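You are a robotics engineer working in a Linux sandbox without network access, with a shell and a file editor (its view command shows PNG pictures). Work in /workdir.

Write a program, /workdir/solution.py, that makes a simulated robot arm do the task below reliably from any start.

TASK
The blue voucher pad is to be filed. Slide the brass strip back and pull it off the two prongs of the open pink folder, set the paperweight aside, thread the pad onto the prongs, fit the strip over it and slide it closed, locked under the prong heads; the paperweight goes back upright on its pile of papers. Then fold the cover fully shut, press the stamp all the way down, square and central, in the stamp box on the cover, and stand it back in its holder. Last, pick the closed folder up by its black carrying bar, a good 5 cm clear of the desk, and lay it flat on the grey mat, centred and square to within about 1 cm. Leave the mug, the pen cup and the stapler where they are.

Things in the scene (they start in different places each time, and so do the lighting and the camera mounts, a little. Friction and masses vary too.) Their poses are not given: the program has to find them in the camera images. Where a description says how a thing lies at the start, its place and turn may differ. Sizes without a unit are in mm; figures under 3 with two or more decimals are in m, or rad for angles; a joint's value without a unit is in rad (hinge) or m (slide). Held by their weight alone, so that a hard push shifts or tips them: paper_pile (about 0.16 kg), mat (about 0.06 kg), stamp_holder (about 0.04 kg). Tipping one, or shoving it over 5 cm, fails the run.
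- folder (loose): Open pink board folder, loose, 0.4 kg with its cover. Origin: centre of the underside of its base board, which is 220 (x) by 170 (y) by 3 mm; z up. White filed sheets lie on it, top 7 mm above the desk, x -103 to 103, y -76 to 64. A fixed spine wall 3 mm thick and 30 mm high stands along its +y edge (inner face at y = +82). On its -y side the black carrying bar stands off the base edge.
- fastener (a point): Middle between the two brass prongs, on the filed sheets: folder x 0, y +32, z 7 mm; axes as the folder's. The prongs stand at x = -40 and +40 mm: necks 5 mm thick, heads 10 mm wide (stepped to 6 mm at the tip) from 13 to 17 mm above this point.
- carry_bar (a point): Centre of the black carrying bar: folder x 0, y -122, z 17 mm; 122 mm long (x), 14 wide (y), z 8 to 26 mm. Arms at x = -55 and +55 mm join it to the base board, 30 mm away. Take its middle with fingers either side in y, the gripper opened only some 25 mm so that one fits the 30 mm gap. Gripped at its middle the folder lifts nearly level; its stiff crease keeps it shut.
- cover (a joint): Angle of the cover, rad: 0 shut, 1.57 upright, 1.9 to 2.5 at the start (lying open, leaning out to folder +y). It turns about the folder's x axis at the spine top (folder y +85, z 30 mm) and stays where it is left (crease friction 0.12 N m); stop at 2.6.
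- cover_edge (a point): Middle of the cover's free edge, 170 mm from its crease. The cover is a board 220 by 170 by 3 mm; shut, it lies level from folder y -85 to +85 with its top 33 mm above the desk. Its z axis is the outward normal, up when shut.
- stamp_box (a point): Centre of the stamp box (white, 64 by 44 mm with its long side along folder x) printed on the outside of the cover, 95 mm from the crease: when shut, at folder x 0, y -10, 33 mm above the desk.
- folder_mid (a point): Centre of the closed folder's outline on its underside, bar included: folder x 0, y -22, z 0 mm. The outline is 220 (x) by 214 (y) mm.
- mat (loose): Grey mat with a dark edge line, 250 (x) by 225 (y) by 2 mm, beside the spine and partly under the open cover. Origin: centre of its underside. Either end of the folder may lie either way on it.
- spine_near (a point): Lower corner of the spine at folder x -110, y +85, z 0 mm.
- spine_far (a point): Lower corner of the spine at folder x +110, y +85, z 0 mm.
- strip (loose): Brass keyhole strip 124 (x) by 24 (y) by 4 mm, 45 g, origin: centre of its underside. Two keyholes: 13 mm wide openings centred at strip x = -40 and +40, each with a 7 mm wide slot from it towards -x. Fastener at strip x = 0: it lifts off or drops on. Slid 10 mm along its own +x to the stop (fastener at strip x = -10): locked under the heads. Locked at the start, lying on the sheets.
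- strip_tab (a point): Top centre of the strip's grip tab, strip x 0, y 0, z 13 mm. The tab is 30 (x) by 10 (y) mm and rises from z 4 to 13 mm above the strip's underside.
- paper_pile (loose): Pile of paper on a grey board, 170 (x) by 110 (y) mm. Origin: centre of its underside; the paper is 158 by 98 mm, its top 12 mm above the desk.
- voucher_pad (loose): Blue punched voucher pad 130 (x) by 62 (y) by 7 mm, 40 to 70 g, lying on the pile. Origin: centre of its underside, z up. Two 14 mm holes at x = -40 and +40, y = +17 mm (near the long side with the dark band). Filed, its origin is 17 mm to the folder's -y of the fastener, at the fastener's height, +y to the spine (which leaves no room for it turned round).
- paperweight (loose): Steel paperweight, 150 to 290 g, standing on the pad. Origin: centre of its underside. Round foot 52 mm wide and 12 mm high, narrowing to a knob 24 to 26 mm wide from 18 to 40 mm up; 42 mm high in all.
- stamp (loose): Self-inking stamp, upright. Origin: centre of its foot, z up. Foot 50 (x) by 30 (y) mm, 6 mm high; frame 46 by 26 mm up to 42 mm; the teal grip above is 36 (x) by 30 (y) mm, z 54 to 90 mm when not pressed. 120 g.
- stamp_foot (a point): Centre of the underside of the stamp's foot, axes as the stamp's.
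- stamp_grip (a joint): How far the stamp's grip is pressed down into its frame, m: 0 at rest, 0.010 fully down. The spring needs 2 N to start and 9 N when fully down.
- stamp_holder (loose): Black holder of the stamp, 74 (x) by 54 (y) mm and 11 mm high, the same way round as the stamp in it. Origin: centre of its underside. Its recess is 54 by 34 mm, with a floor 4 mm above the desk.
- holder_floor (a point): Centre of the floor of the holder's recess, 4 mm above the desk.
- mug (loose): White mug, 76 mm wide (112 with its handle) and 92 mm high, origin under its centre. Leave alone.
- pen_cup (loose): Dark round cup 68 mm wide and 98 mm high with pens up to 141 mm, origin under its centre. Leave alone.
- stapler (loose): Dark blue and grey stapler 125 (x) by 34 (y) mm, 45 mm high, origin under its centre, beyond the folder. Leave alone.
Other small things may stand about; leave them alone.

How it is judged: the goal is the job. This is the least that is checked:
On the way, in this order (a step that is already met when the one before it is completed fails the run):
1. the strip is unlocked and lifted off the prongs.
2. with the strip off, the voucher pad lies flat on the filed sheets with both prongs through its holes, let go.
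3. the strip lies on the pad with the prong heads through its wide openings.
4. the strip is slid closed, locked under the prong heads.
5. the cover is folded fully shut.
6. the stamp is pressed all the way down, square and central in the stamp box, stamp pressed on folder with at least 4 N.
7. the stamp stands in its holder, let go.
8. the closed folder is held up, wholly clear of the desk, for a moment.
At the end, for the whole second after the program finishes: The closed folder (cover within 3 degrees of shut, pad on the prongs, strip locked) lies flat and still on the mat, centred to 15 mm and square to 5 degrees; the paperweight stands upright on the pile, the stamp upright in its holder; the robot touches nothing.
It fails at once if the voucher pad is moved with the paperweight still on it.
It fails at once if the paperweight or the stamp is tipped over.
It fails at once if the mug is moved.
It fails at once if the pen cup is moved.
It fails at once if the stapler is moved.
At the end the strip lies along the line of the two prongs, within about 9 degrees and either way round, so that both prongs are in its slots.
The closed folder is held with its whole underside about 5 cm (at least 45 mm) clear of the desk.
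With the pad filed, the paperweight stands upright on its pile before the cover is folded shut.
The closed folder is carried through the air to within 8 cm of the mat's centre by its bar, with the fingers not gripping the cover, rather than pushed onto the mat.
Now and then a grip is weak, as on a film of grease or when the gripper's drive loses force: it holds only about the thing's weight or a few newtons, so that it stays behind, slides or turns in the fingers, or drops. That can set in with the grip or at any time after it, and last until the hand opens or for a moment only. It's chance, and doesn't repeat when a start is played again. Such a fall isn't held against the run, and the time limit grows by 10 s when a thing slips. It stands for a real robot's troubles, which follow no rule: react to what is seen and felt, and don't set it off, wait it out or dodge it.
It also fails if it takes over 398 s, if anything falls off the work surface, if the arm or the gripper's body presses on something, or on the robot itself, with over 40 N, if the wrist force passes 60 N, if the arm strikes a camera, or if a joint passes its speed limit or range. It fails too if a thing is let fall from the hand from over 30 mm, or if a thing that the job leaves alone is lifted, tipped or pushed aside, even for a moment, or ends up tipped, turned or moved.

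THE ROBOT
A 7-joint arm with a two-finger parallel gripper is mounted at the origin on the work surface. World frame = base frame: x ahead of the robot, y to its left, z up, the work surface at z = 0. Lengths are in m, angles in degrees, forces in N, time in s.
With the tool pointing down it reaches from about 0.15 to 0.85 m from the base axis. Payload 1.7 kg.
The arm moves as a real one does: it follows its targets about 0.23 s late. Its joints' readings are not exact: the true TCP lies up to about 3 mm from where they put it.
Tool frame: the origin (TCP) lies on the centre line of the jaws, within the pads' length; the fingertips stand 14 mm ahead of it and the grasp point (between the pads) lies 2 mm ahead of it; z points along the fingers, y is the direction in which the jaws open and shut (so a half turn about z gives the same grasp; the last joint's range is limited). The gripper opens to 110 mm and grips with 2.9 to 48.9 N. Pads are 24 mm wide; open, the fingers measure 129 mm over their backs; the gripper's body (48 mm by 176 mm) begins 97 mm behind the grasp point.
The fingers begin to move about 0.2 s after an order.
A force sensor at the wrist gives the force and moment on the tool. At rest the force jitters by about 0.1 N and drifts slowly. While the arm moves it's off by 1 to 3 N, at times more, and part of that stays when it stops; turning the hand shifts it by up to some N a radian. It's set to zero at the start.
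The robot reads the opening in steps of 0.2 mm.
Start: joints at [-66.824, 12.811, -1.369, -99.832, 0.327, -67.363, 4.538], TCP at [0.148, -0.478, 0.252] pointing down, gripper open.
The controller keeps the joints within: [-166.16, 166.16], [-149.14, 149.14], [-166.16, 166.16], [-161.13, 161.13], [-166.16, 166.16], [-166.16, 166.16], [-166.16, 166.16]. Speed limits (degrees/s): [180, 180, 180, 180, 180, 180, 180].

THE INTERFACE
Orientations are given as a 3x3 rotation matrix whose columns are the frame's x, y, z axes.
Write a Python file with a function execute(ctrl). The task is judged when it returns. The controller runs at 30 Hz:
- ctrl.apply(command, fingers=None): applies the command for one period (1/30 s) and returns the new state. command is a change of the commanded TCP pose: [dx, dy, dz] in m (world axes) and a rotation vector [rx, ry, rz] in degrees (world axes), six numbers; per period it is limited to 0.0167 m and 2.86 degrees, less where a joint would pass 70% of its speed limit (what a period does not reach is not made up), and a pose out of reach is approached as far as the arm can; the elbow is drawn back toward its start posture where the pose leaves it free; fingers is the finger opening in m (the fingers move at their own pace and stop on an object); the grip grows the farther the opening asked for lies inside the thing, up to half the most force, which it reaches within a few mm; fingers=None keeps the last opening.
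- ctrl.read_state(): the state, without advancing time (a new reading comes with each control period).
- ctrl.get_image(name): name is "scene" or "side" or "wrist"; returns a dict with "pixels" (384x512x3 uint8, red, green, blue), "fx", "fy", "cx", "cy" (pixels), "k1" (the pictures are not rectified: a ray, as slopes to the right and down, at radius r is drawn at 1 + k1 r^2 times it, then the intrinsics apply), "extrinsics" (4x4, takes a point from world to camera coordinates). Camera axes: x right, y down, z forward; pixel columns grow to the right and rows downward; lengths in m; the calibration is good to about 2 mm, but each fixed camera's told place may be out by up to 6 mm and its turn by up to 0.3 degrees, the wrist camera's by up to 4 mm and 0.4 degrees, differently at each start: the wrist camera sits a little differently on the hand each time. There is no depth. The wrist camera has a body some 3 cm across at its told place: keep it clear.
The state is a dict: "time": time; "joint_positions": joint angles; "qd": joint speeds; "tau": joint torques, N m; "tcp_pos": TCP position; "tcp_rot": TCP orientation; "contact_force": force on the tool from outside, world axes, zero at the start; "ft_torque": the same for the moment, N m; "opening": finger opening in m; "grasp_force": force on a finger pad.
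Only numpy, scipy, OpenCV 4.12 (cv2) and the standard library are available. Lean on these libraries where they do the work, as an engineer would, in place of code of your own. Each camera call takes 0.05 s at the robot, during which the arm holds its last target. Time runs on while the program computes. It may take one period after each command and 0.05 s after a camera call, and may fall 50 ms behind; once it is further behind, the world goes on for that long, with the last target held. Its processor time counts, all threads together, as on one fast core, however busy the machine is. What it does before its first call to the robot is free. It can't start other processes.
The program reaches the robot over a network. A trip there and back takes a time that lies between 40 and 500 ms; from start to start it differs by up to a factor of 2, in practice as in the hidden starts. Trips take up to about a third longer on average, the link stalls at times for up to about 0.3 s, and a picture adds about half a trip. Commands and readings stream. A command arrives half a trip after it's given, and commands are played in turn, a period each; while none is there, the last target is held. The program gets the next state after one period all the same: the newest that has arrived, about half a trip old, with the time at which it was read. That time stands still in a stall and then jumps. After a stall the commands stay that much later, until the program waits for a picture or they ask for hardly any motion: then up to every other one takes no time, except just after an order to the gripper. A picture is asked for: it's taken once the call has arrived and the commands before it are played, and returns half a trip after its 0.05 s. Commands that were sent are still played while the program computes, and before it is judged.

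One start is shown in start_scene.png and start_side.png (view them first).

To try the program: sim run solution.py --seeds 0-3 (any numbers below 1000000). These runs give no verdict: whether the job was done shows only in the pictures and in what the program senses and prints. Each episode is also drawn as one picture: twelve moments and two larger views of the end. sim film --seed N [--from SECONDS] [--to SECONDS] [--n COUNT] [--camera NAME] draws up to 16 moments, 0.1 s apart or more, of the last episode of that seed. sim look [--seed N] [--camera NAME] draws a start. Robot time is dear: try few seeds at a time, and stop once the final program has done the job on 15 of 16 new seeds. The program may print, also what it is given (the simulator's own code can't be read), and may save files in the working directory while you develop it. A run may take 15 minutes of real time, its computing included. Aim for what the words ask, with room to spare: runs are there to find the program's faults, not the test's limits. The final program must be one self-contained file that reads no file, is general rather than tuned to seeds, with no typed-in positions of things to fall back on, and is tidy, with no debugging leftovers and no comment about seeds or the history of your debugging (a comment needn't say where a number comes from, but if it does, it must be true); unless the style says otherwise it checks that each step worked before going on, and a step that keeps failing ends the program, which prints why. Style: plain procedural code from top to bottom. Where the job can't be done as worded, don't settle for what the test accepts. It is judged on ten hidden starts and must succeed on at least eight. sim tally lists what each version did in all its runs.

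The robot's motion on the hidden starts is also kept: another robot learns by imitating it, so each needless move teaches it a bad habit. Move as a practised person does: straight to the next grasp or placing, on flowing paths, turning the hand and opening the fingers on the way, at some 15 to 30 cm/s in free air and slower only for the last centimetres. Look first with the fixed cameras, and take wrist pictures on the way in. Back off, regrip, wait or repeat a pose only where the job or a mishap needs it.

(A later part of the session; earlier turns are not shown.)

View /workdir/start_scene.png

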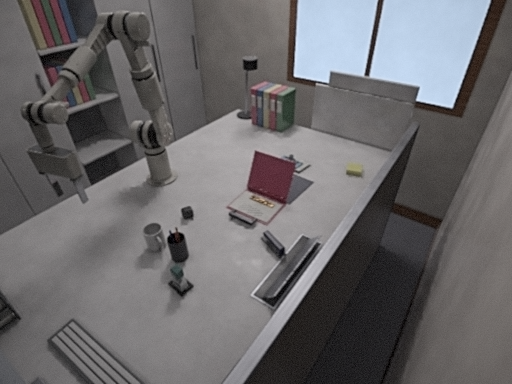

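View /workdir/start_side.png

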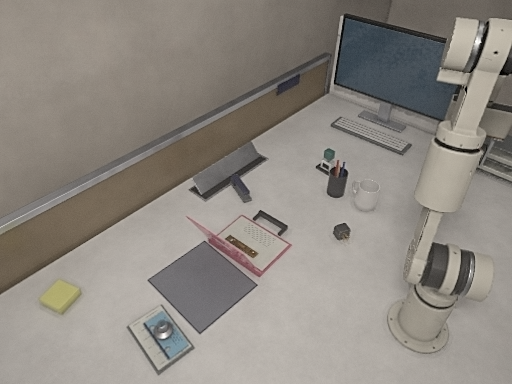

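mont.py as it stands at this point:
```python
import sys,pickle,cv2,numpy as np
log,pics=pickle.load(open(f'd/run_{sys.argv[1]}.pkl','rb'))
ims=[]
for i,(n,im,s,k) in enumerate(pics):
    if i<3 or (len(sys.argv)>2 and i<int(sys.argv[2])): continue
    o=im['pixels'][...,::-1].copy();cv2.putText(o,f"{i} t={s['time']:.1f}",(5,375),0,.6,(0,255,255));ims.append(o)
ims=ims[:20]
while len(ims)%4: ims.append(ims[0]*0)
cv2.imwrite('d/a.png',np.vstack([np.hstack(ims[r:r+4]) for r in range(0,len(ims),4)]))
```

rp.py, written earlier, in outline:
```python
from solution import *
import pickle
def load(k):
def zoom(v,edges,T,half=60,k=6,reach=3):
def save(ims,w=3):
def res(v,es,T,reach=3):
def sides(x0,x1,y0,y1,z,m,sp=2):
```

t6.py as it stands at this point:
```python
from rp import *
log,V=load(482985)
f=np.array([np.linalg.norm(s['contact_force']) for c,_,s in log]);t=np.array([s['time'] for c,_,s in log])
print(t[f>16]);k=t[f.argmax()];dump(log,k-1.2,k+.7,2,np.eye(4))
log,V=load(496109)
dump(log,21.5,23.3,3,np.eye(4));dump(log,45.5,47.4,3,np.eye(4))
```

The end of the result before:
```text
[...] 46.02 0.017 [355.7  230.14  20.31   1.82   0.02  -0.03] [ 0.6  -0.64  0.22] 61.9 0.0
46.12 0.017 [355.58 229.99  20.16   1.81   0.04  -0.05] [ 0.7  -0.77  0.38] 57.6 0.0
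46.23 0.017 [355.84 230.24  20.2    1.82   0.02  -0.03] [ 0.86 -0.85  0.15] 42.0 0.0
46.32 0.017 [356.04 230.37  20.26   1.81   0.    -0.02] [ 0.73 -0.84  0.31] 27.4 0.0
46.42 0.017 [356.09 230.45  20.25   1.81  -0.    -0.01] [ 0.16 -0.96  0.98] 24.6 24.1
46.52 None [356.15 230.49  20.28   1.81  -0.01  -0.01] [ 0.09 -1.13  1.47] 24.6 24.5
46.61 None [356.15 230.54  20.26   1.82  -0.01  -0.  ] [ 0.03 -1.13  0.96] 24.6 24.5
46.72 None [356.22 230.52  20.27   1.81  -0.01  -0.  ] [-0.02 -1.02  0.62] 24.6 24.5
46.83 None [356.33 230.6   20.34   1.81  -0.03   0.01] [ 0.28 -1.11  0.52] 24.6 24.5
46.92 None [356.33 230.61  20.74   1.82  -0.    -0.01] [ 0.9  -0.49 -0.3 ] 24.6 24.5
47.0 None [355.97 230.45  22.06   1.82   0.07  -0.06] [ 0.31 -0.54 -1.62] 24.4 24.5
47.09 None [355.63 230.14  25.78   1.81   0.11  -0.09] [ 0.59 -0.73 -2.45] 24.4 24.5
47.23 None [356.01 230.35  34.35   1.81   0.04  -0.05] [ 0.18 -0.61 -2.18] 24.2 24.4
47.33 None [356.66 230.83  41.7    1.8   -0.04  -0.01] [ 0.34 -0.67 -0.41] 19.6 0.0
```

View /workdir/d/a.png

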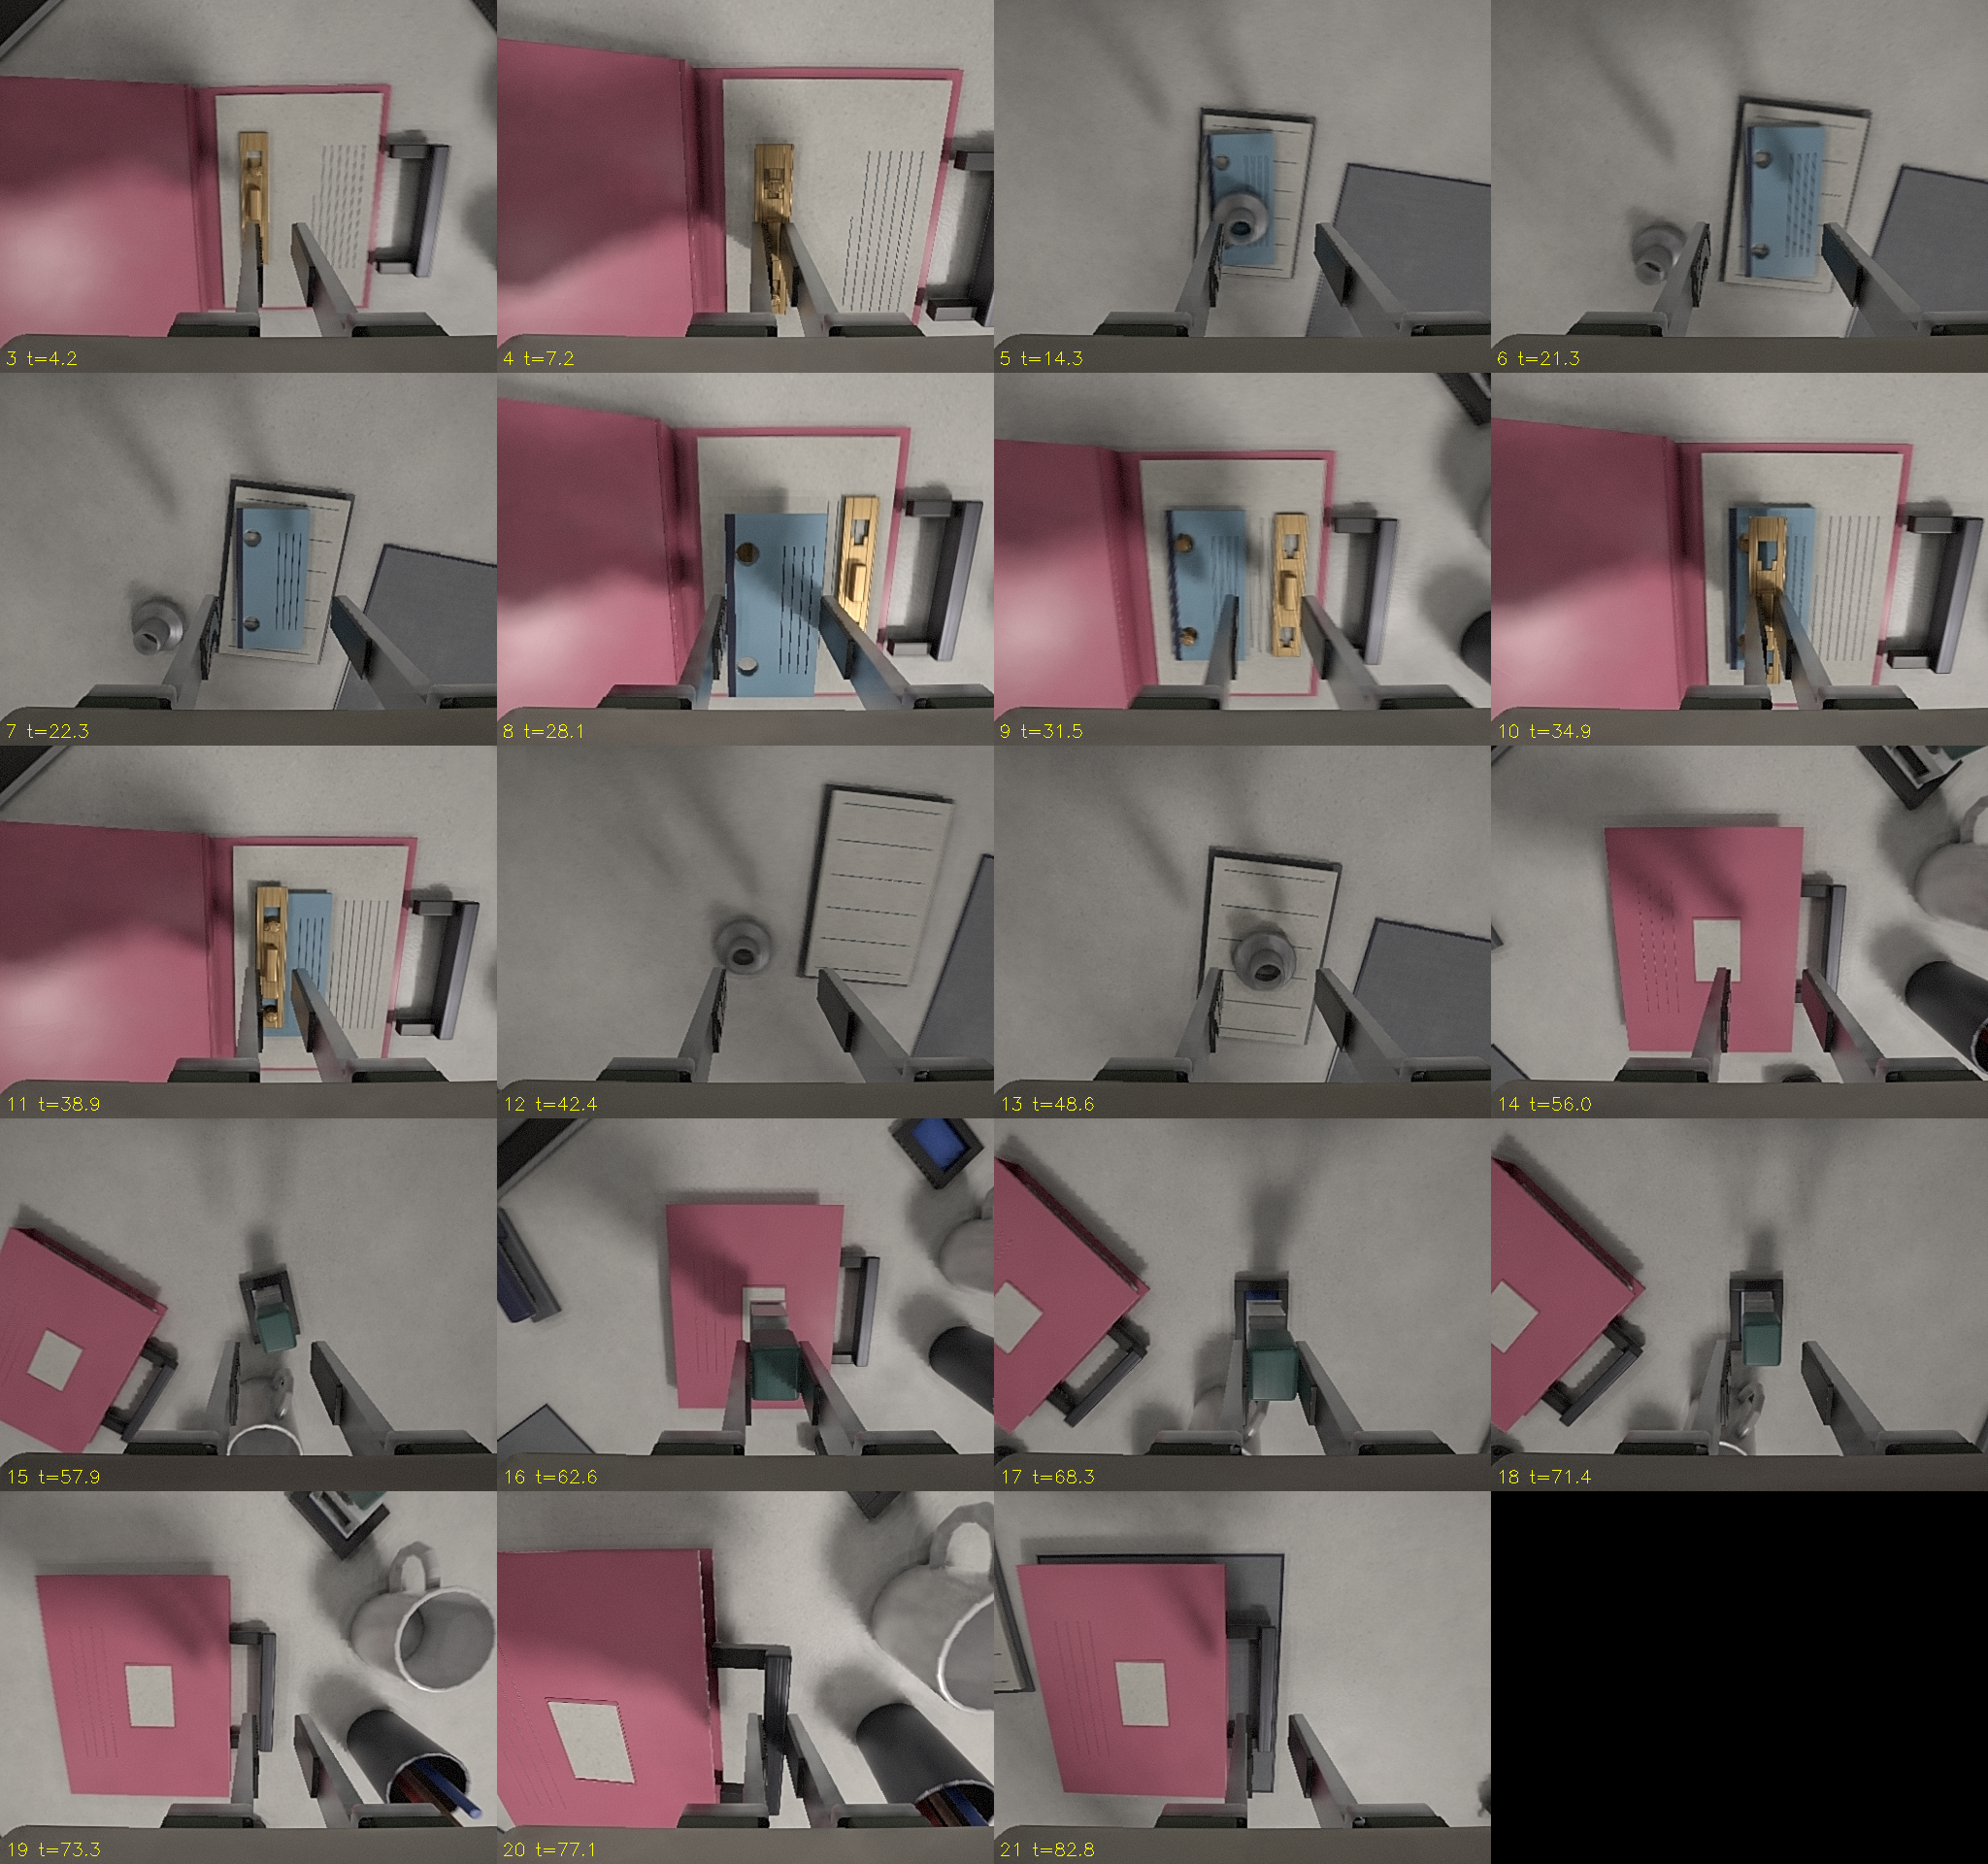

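```bash
cd /workdir; for s in 11 12 13; do sim film --seed $s --from 0 --to 200 --n 2 --camera side; done; python3 mont.py 496109 20
```

View /workdir/d/a.png

View /workdir/pics/film_25_12.png

```text
picture: /workdir/pics/part_2_11.png
picture: /workdir/pics/part_3_12.png
picture: /workdir/pics/part_4_13.png
```

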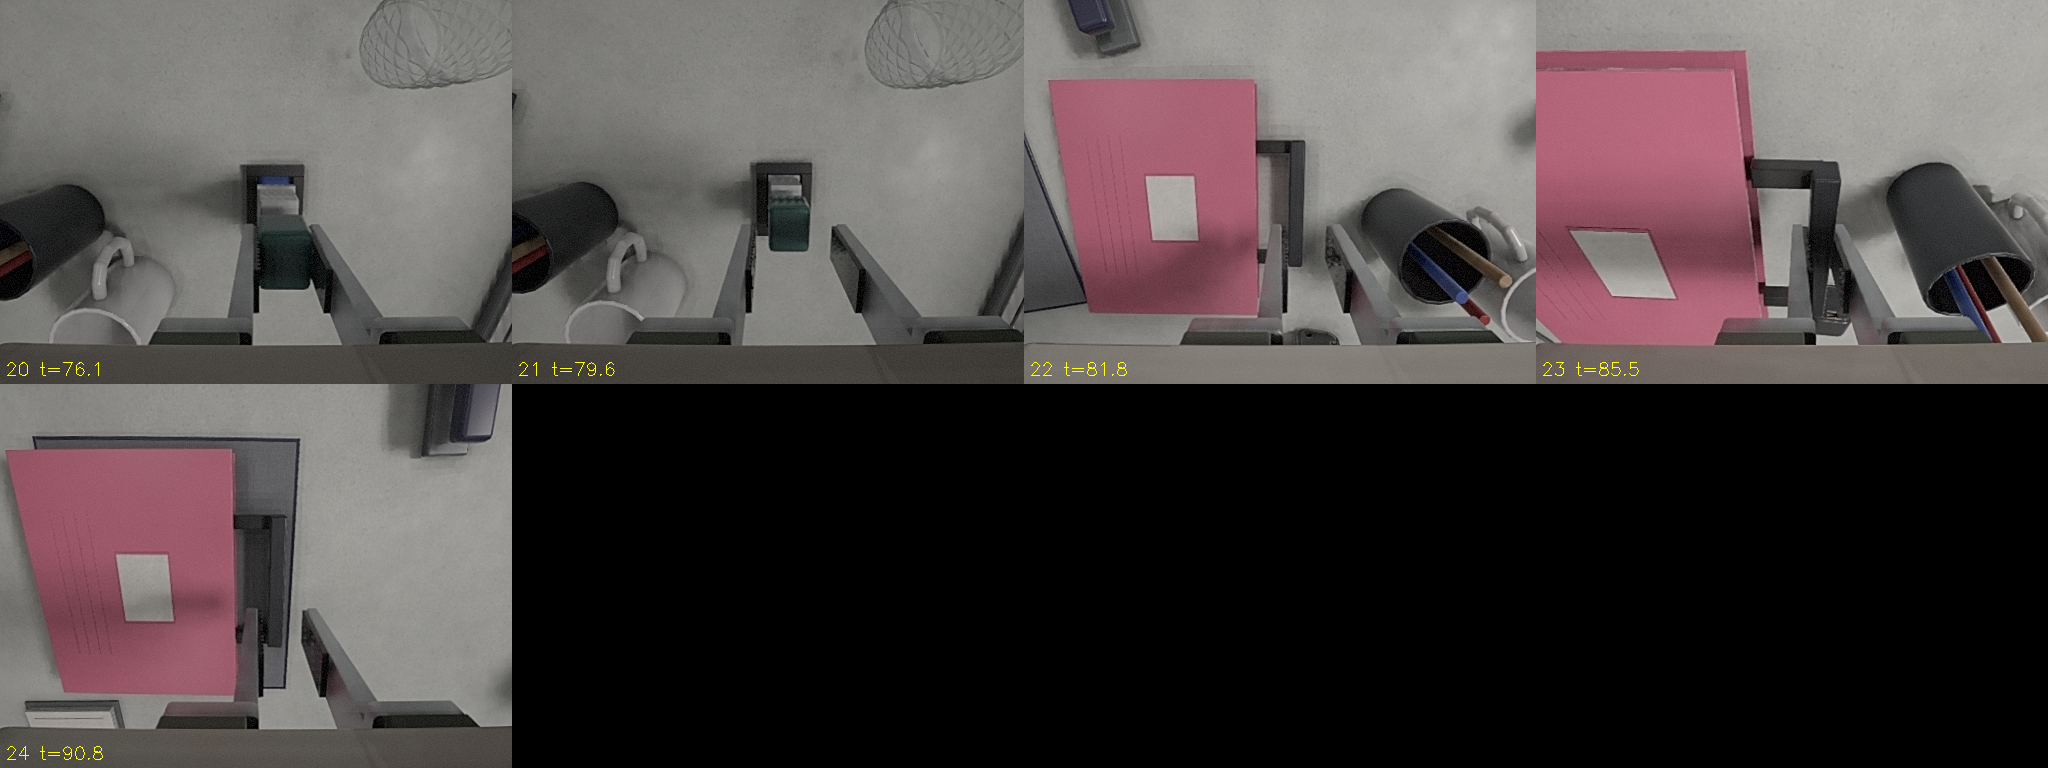

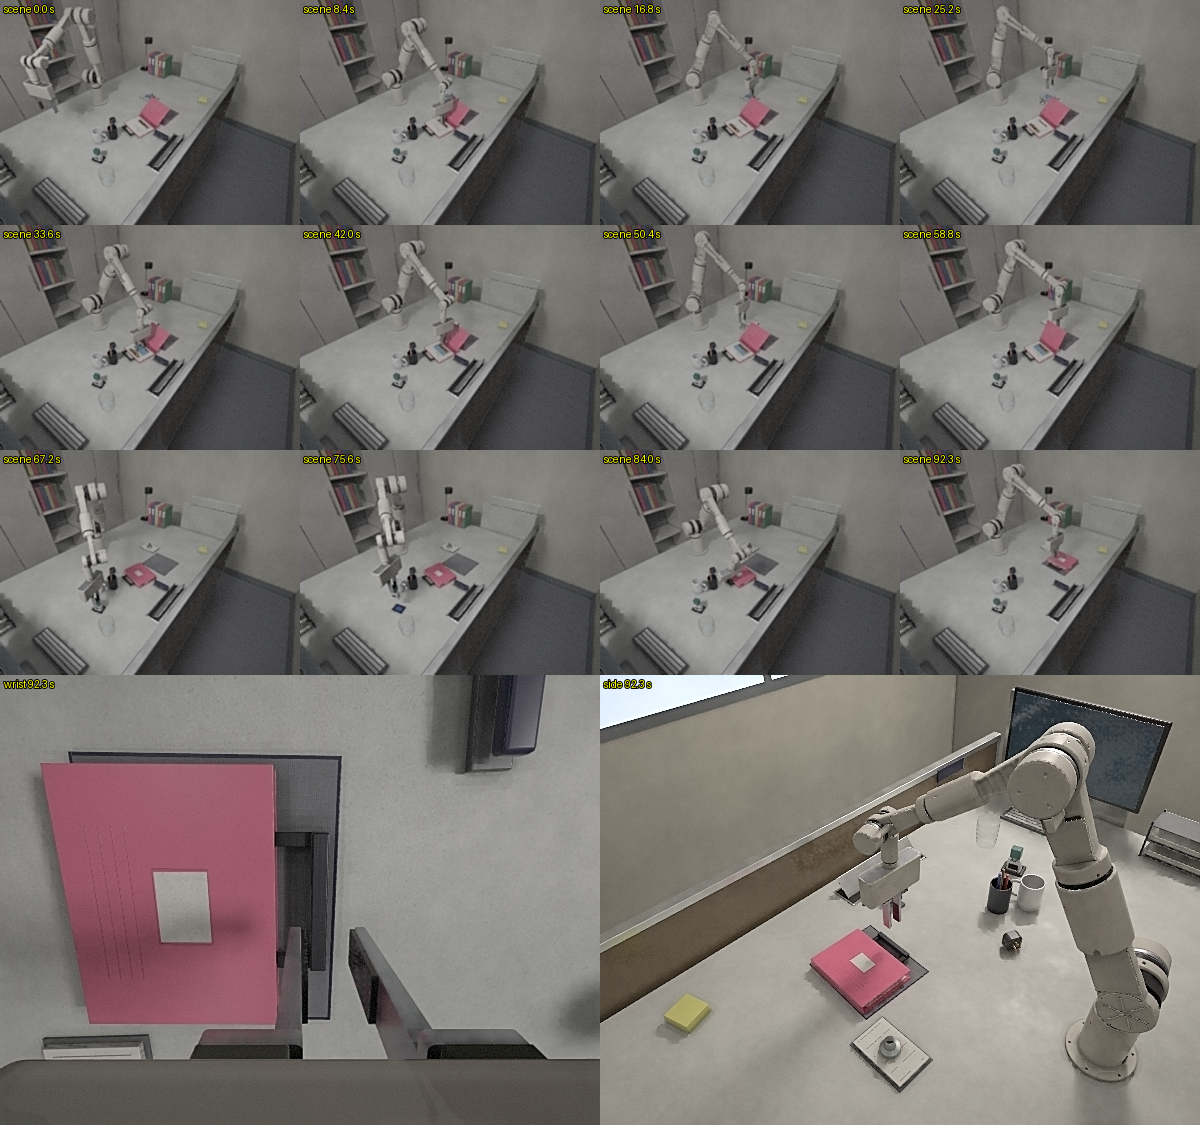

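```bash
cd /workdir; python3 - <<'E'
import cv2,numpy as np
o=[]
for f in('2_11','3_12','4_13'):
    a=cv2.imread(f'pics/part_{f}.png');print(a.shape)
    w=a.shape[1]//4 if a[:,-5:].max()==a[:,-5:].min() else a.shape[1]//2
    A,B=a[:,:w],a[:,w:2*w]
    o.append(cv2.resize(np.hstack([A,B,np.clip(cv2.absdiff(A,B)*3.,0,255).astype(np.uint8)]),(1980,495),interpolation=cv2.INTER_CUBIC))
cv2.imwrite('d/a.png',np.vstack(o))
E
```

View /workdir/d/a.png

```text
(450, 1200, 3)
(450, 1200, 3)
(450, 1200, 3)
```

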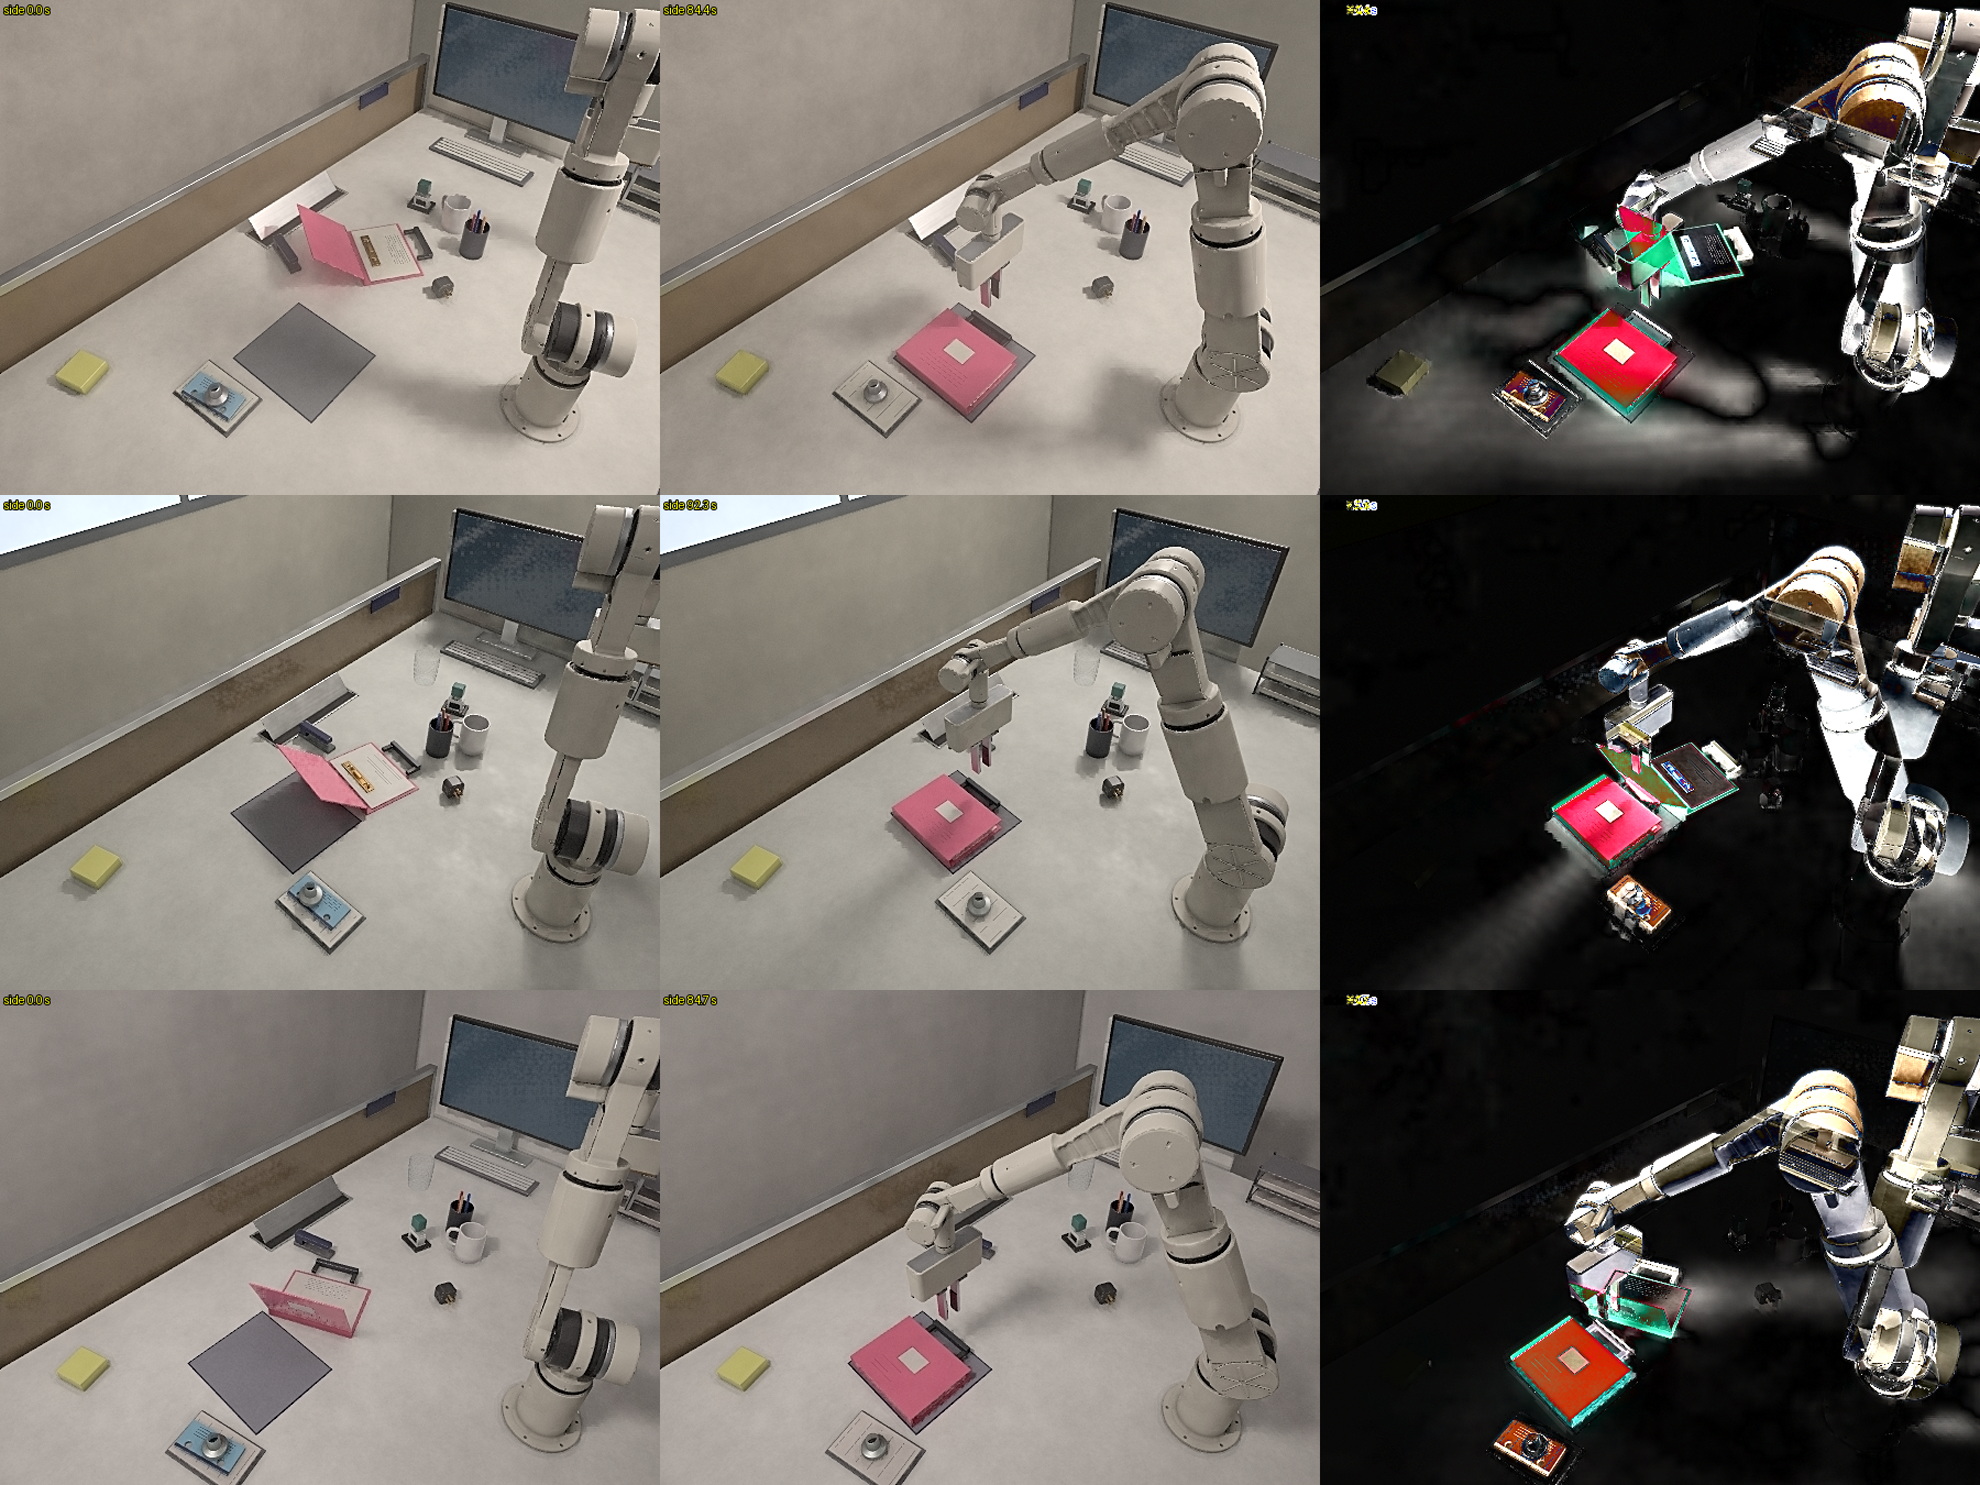

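```bash
cd /workdir; sim film --seed 11 --from 50 --to 53 --n 6 --camera scene; cat > t6.py <<'E'
from rp import *
log,V=load(476660)
dump(log,50,53,3,pose(546.5,-154.2,0,-33.8))
E
python3 t6.py
```

View /workdir/pics/part_5_11.png

```text
picture: /workdir/pics/part_5_11.png
50.01 0.0 [-158.34  377.62   57.35   21.22   -0.03    0.  ] [0.82 1.36 0.4 ] 0.5 0.0
50.12 0.0 [-133.99  361.7    54.39   17.95    0.     -0.02] [ 0.73  1.41 -0.59] 0.5 0.0
50.23 0.0 [-107.36  345.16   51.53   14.42   -0.04    0.01] [ 1.35  1.37 -0.14] 0.5 0.0
50.33 0.0 [-86.38 332.33  49.23  11.65  -0.09   0.05] [0.88 0.22 0.76] 0.5 0.0
50.42 0.0 [-63.67 317.86  46.75   8.63  -0.09   0.04] [0.61 0.61 0.52] 0.5 0.0
50.52 0.0 [-43.37 304.8   44.55   5.94  -0.09   0.04] [1.69 1.13 1.35] 0.5 0.0
50.62 0.0 [-22.46 290.1   42.87   3.19  -0.1    0.01] [ 0.93 -0.08  0.64] 0.5 0.0
50.72 0.0 [-10.5  279.95  43.1    1.6   -0.07  -0.02] [1.86 0.35 0.16] 0.5 0.0
50.81 0.0 [ -4.13 272.05  44.45   0.67   0.    -0.05] [ 0.21  0.35 -0.32] 0.5 0.1
50.92 0.0 [ -0.28 264.9   49.14   0.18  -0.04  -0.01] [0.76 0.61 0.29] 0.5 0.0
51.02 0.0 [  0.27 259.27  53.84   0.1   -0.02   0.01] [ 0.98  0.67 -0.44] 0.5 0.0
51.12 0.0 [  0.52 253.53  58.69   0.07  -0.03   0.02] [ 0.37  0.58 -0.14] 0.5 0.0
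51.23 0.0 [  0.67 247.66  63.51   0.05  -0.02   0.02] [-0.03  0.25  0.34] 0.5 0.0
51.32 0.0 [  0.77 242.03  68.32   0.04  -0.01   0.01] [ 0.44  0.62 -0.08] 0.5 0.0
51.42 0.0 [  0.8  234.91  75.77   0.03   0.01  -0.01] [0.22 0.4  0.21] 0.5 0.0
51.52 0.0 [  0.76 228.56  84.15   0.04   0.02   0.02] [-0.18  0.93 -0.97] 0.5 0.4
51.62 0.0 [  0.9  219.74  95.88   0.05   0.01   0.02] [-0.65  1.55 -0.45] 0.5 0.4
51.73 0.0 [  1.13 210.69 107.28   0.04  -0.02   0.03] [-0.27  1.56 -0.31] 0.5 0.4
51.83 0.0 [  1.3  200.76 118.37   0.03  -0.03   0.02] [ 0.97  0.75 -0.1 ] 0.5 0.4
51.92 0.0 [  1.37 190.2  128.85   0.02  -0.03   0.01] [ 0.07  1.13 -0.56] 0.5 0.4
52.02 0.0 [  1.33 180.09 137.88   0.03  -0.03   0.01] [-0.17  1.5  -0.29] 0.5 0.3
52.12 0.0 [  1.11 167.74 147.7    0.06  -0.01   0.03] [ 0.6   1.07 -1.39] 0.5 0.3
52.23 0.0 [  0.86 155.87 155.87   0.11   0.02   0.04] [ 0.39  1.5  -0.58] 0.5 0.4
52.33 0.0 [  0.93 142.82 163.3    0.1    0.01   0.03] [ 0.16  1.47 -0.33] 0.5 0.4
52.42 0.0 [  1.24 128.85 169.58   0.07  -0.02   0.  ] [ 0.89  1.6  -0.75] 0.5 0.4
52.52 0.0 [  1.48 114.47 174.14   0.07  -0.04  -0.03] [ 0.09  1.46 -0.9 ] 0.5 0.4
52.62 0.0 [  1.21  99.8  176.48   0.06   0.01  -0.08] [ 0.27  1.72 -0.72] 0.5 0.4
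52.73 0.0 [  1.37  85.49 176.19   0.04  -0.01  -0.04] [0.64 1.23 1.52] 0.5 0.5
52.83 0.0 [  1.54  71.31 173.54   0.03  -0.04  -0.02] [0.61 0.93 1.44] 0.5 0.5
52.92 0.0 [  1.55  58.52 169.12   0.02  -0.04  -0.02] [0.61 0.69 1.54] 0.5 0.5
```

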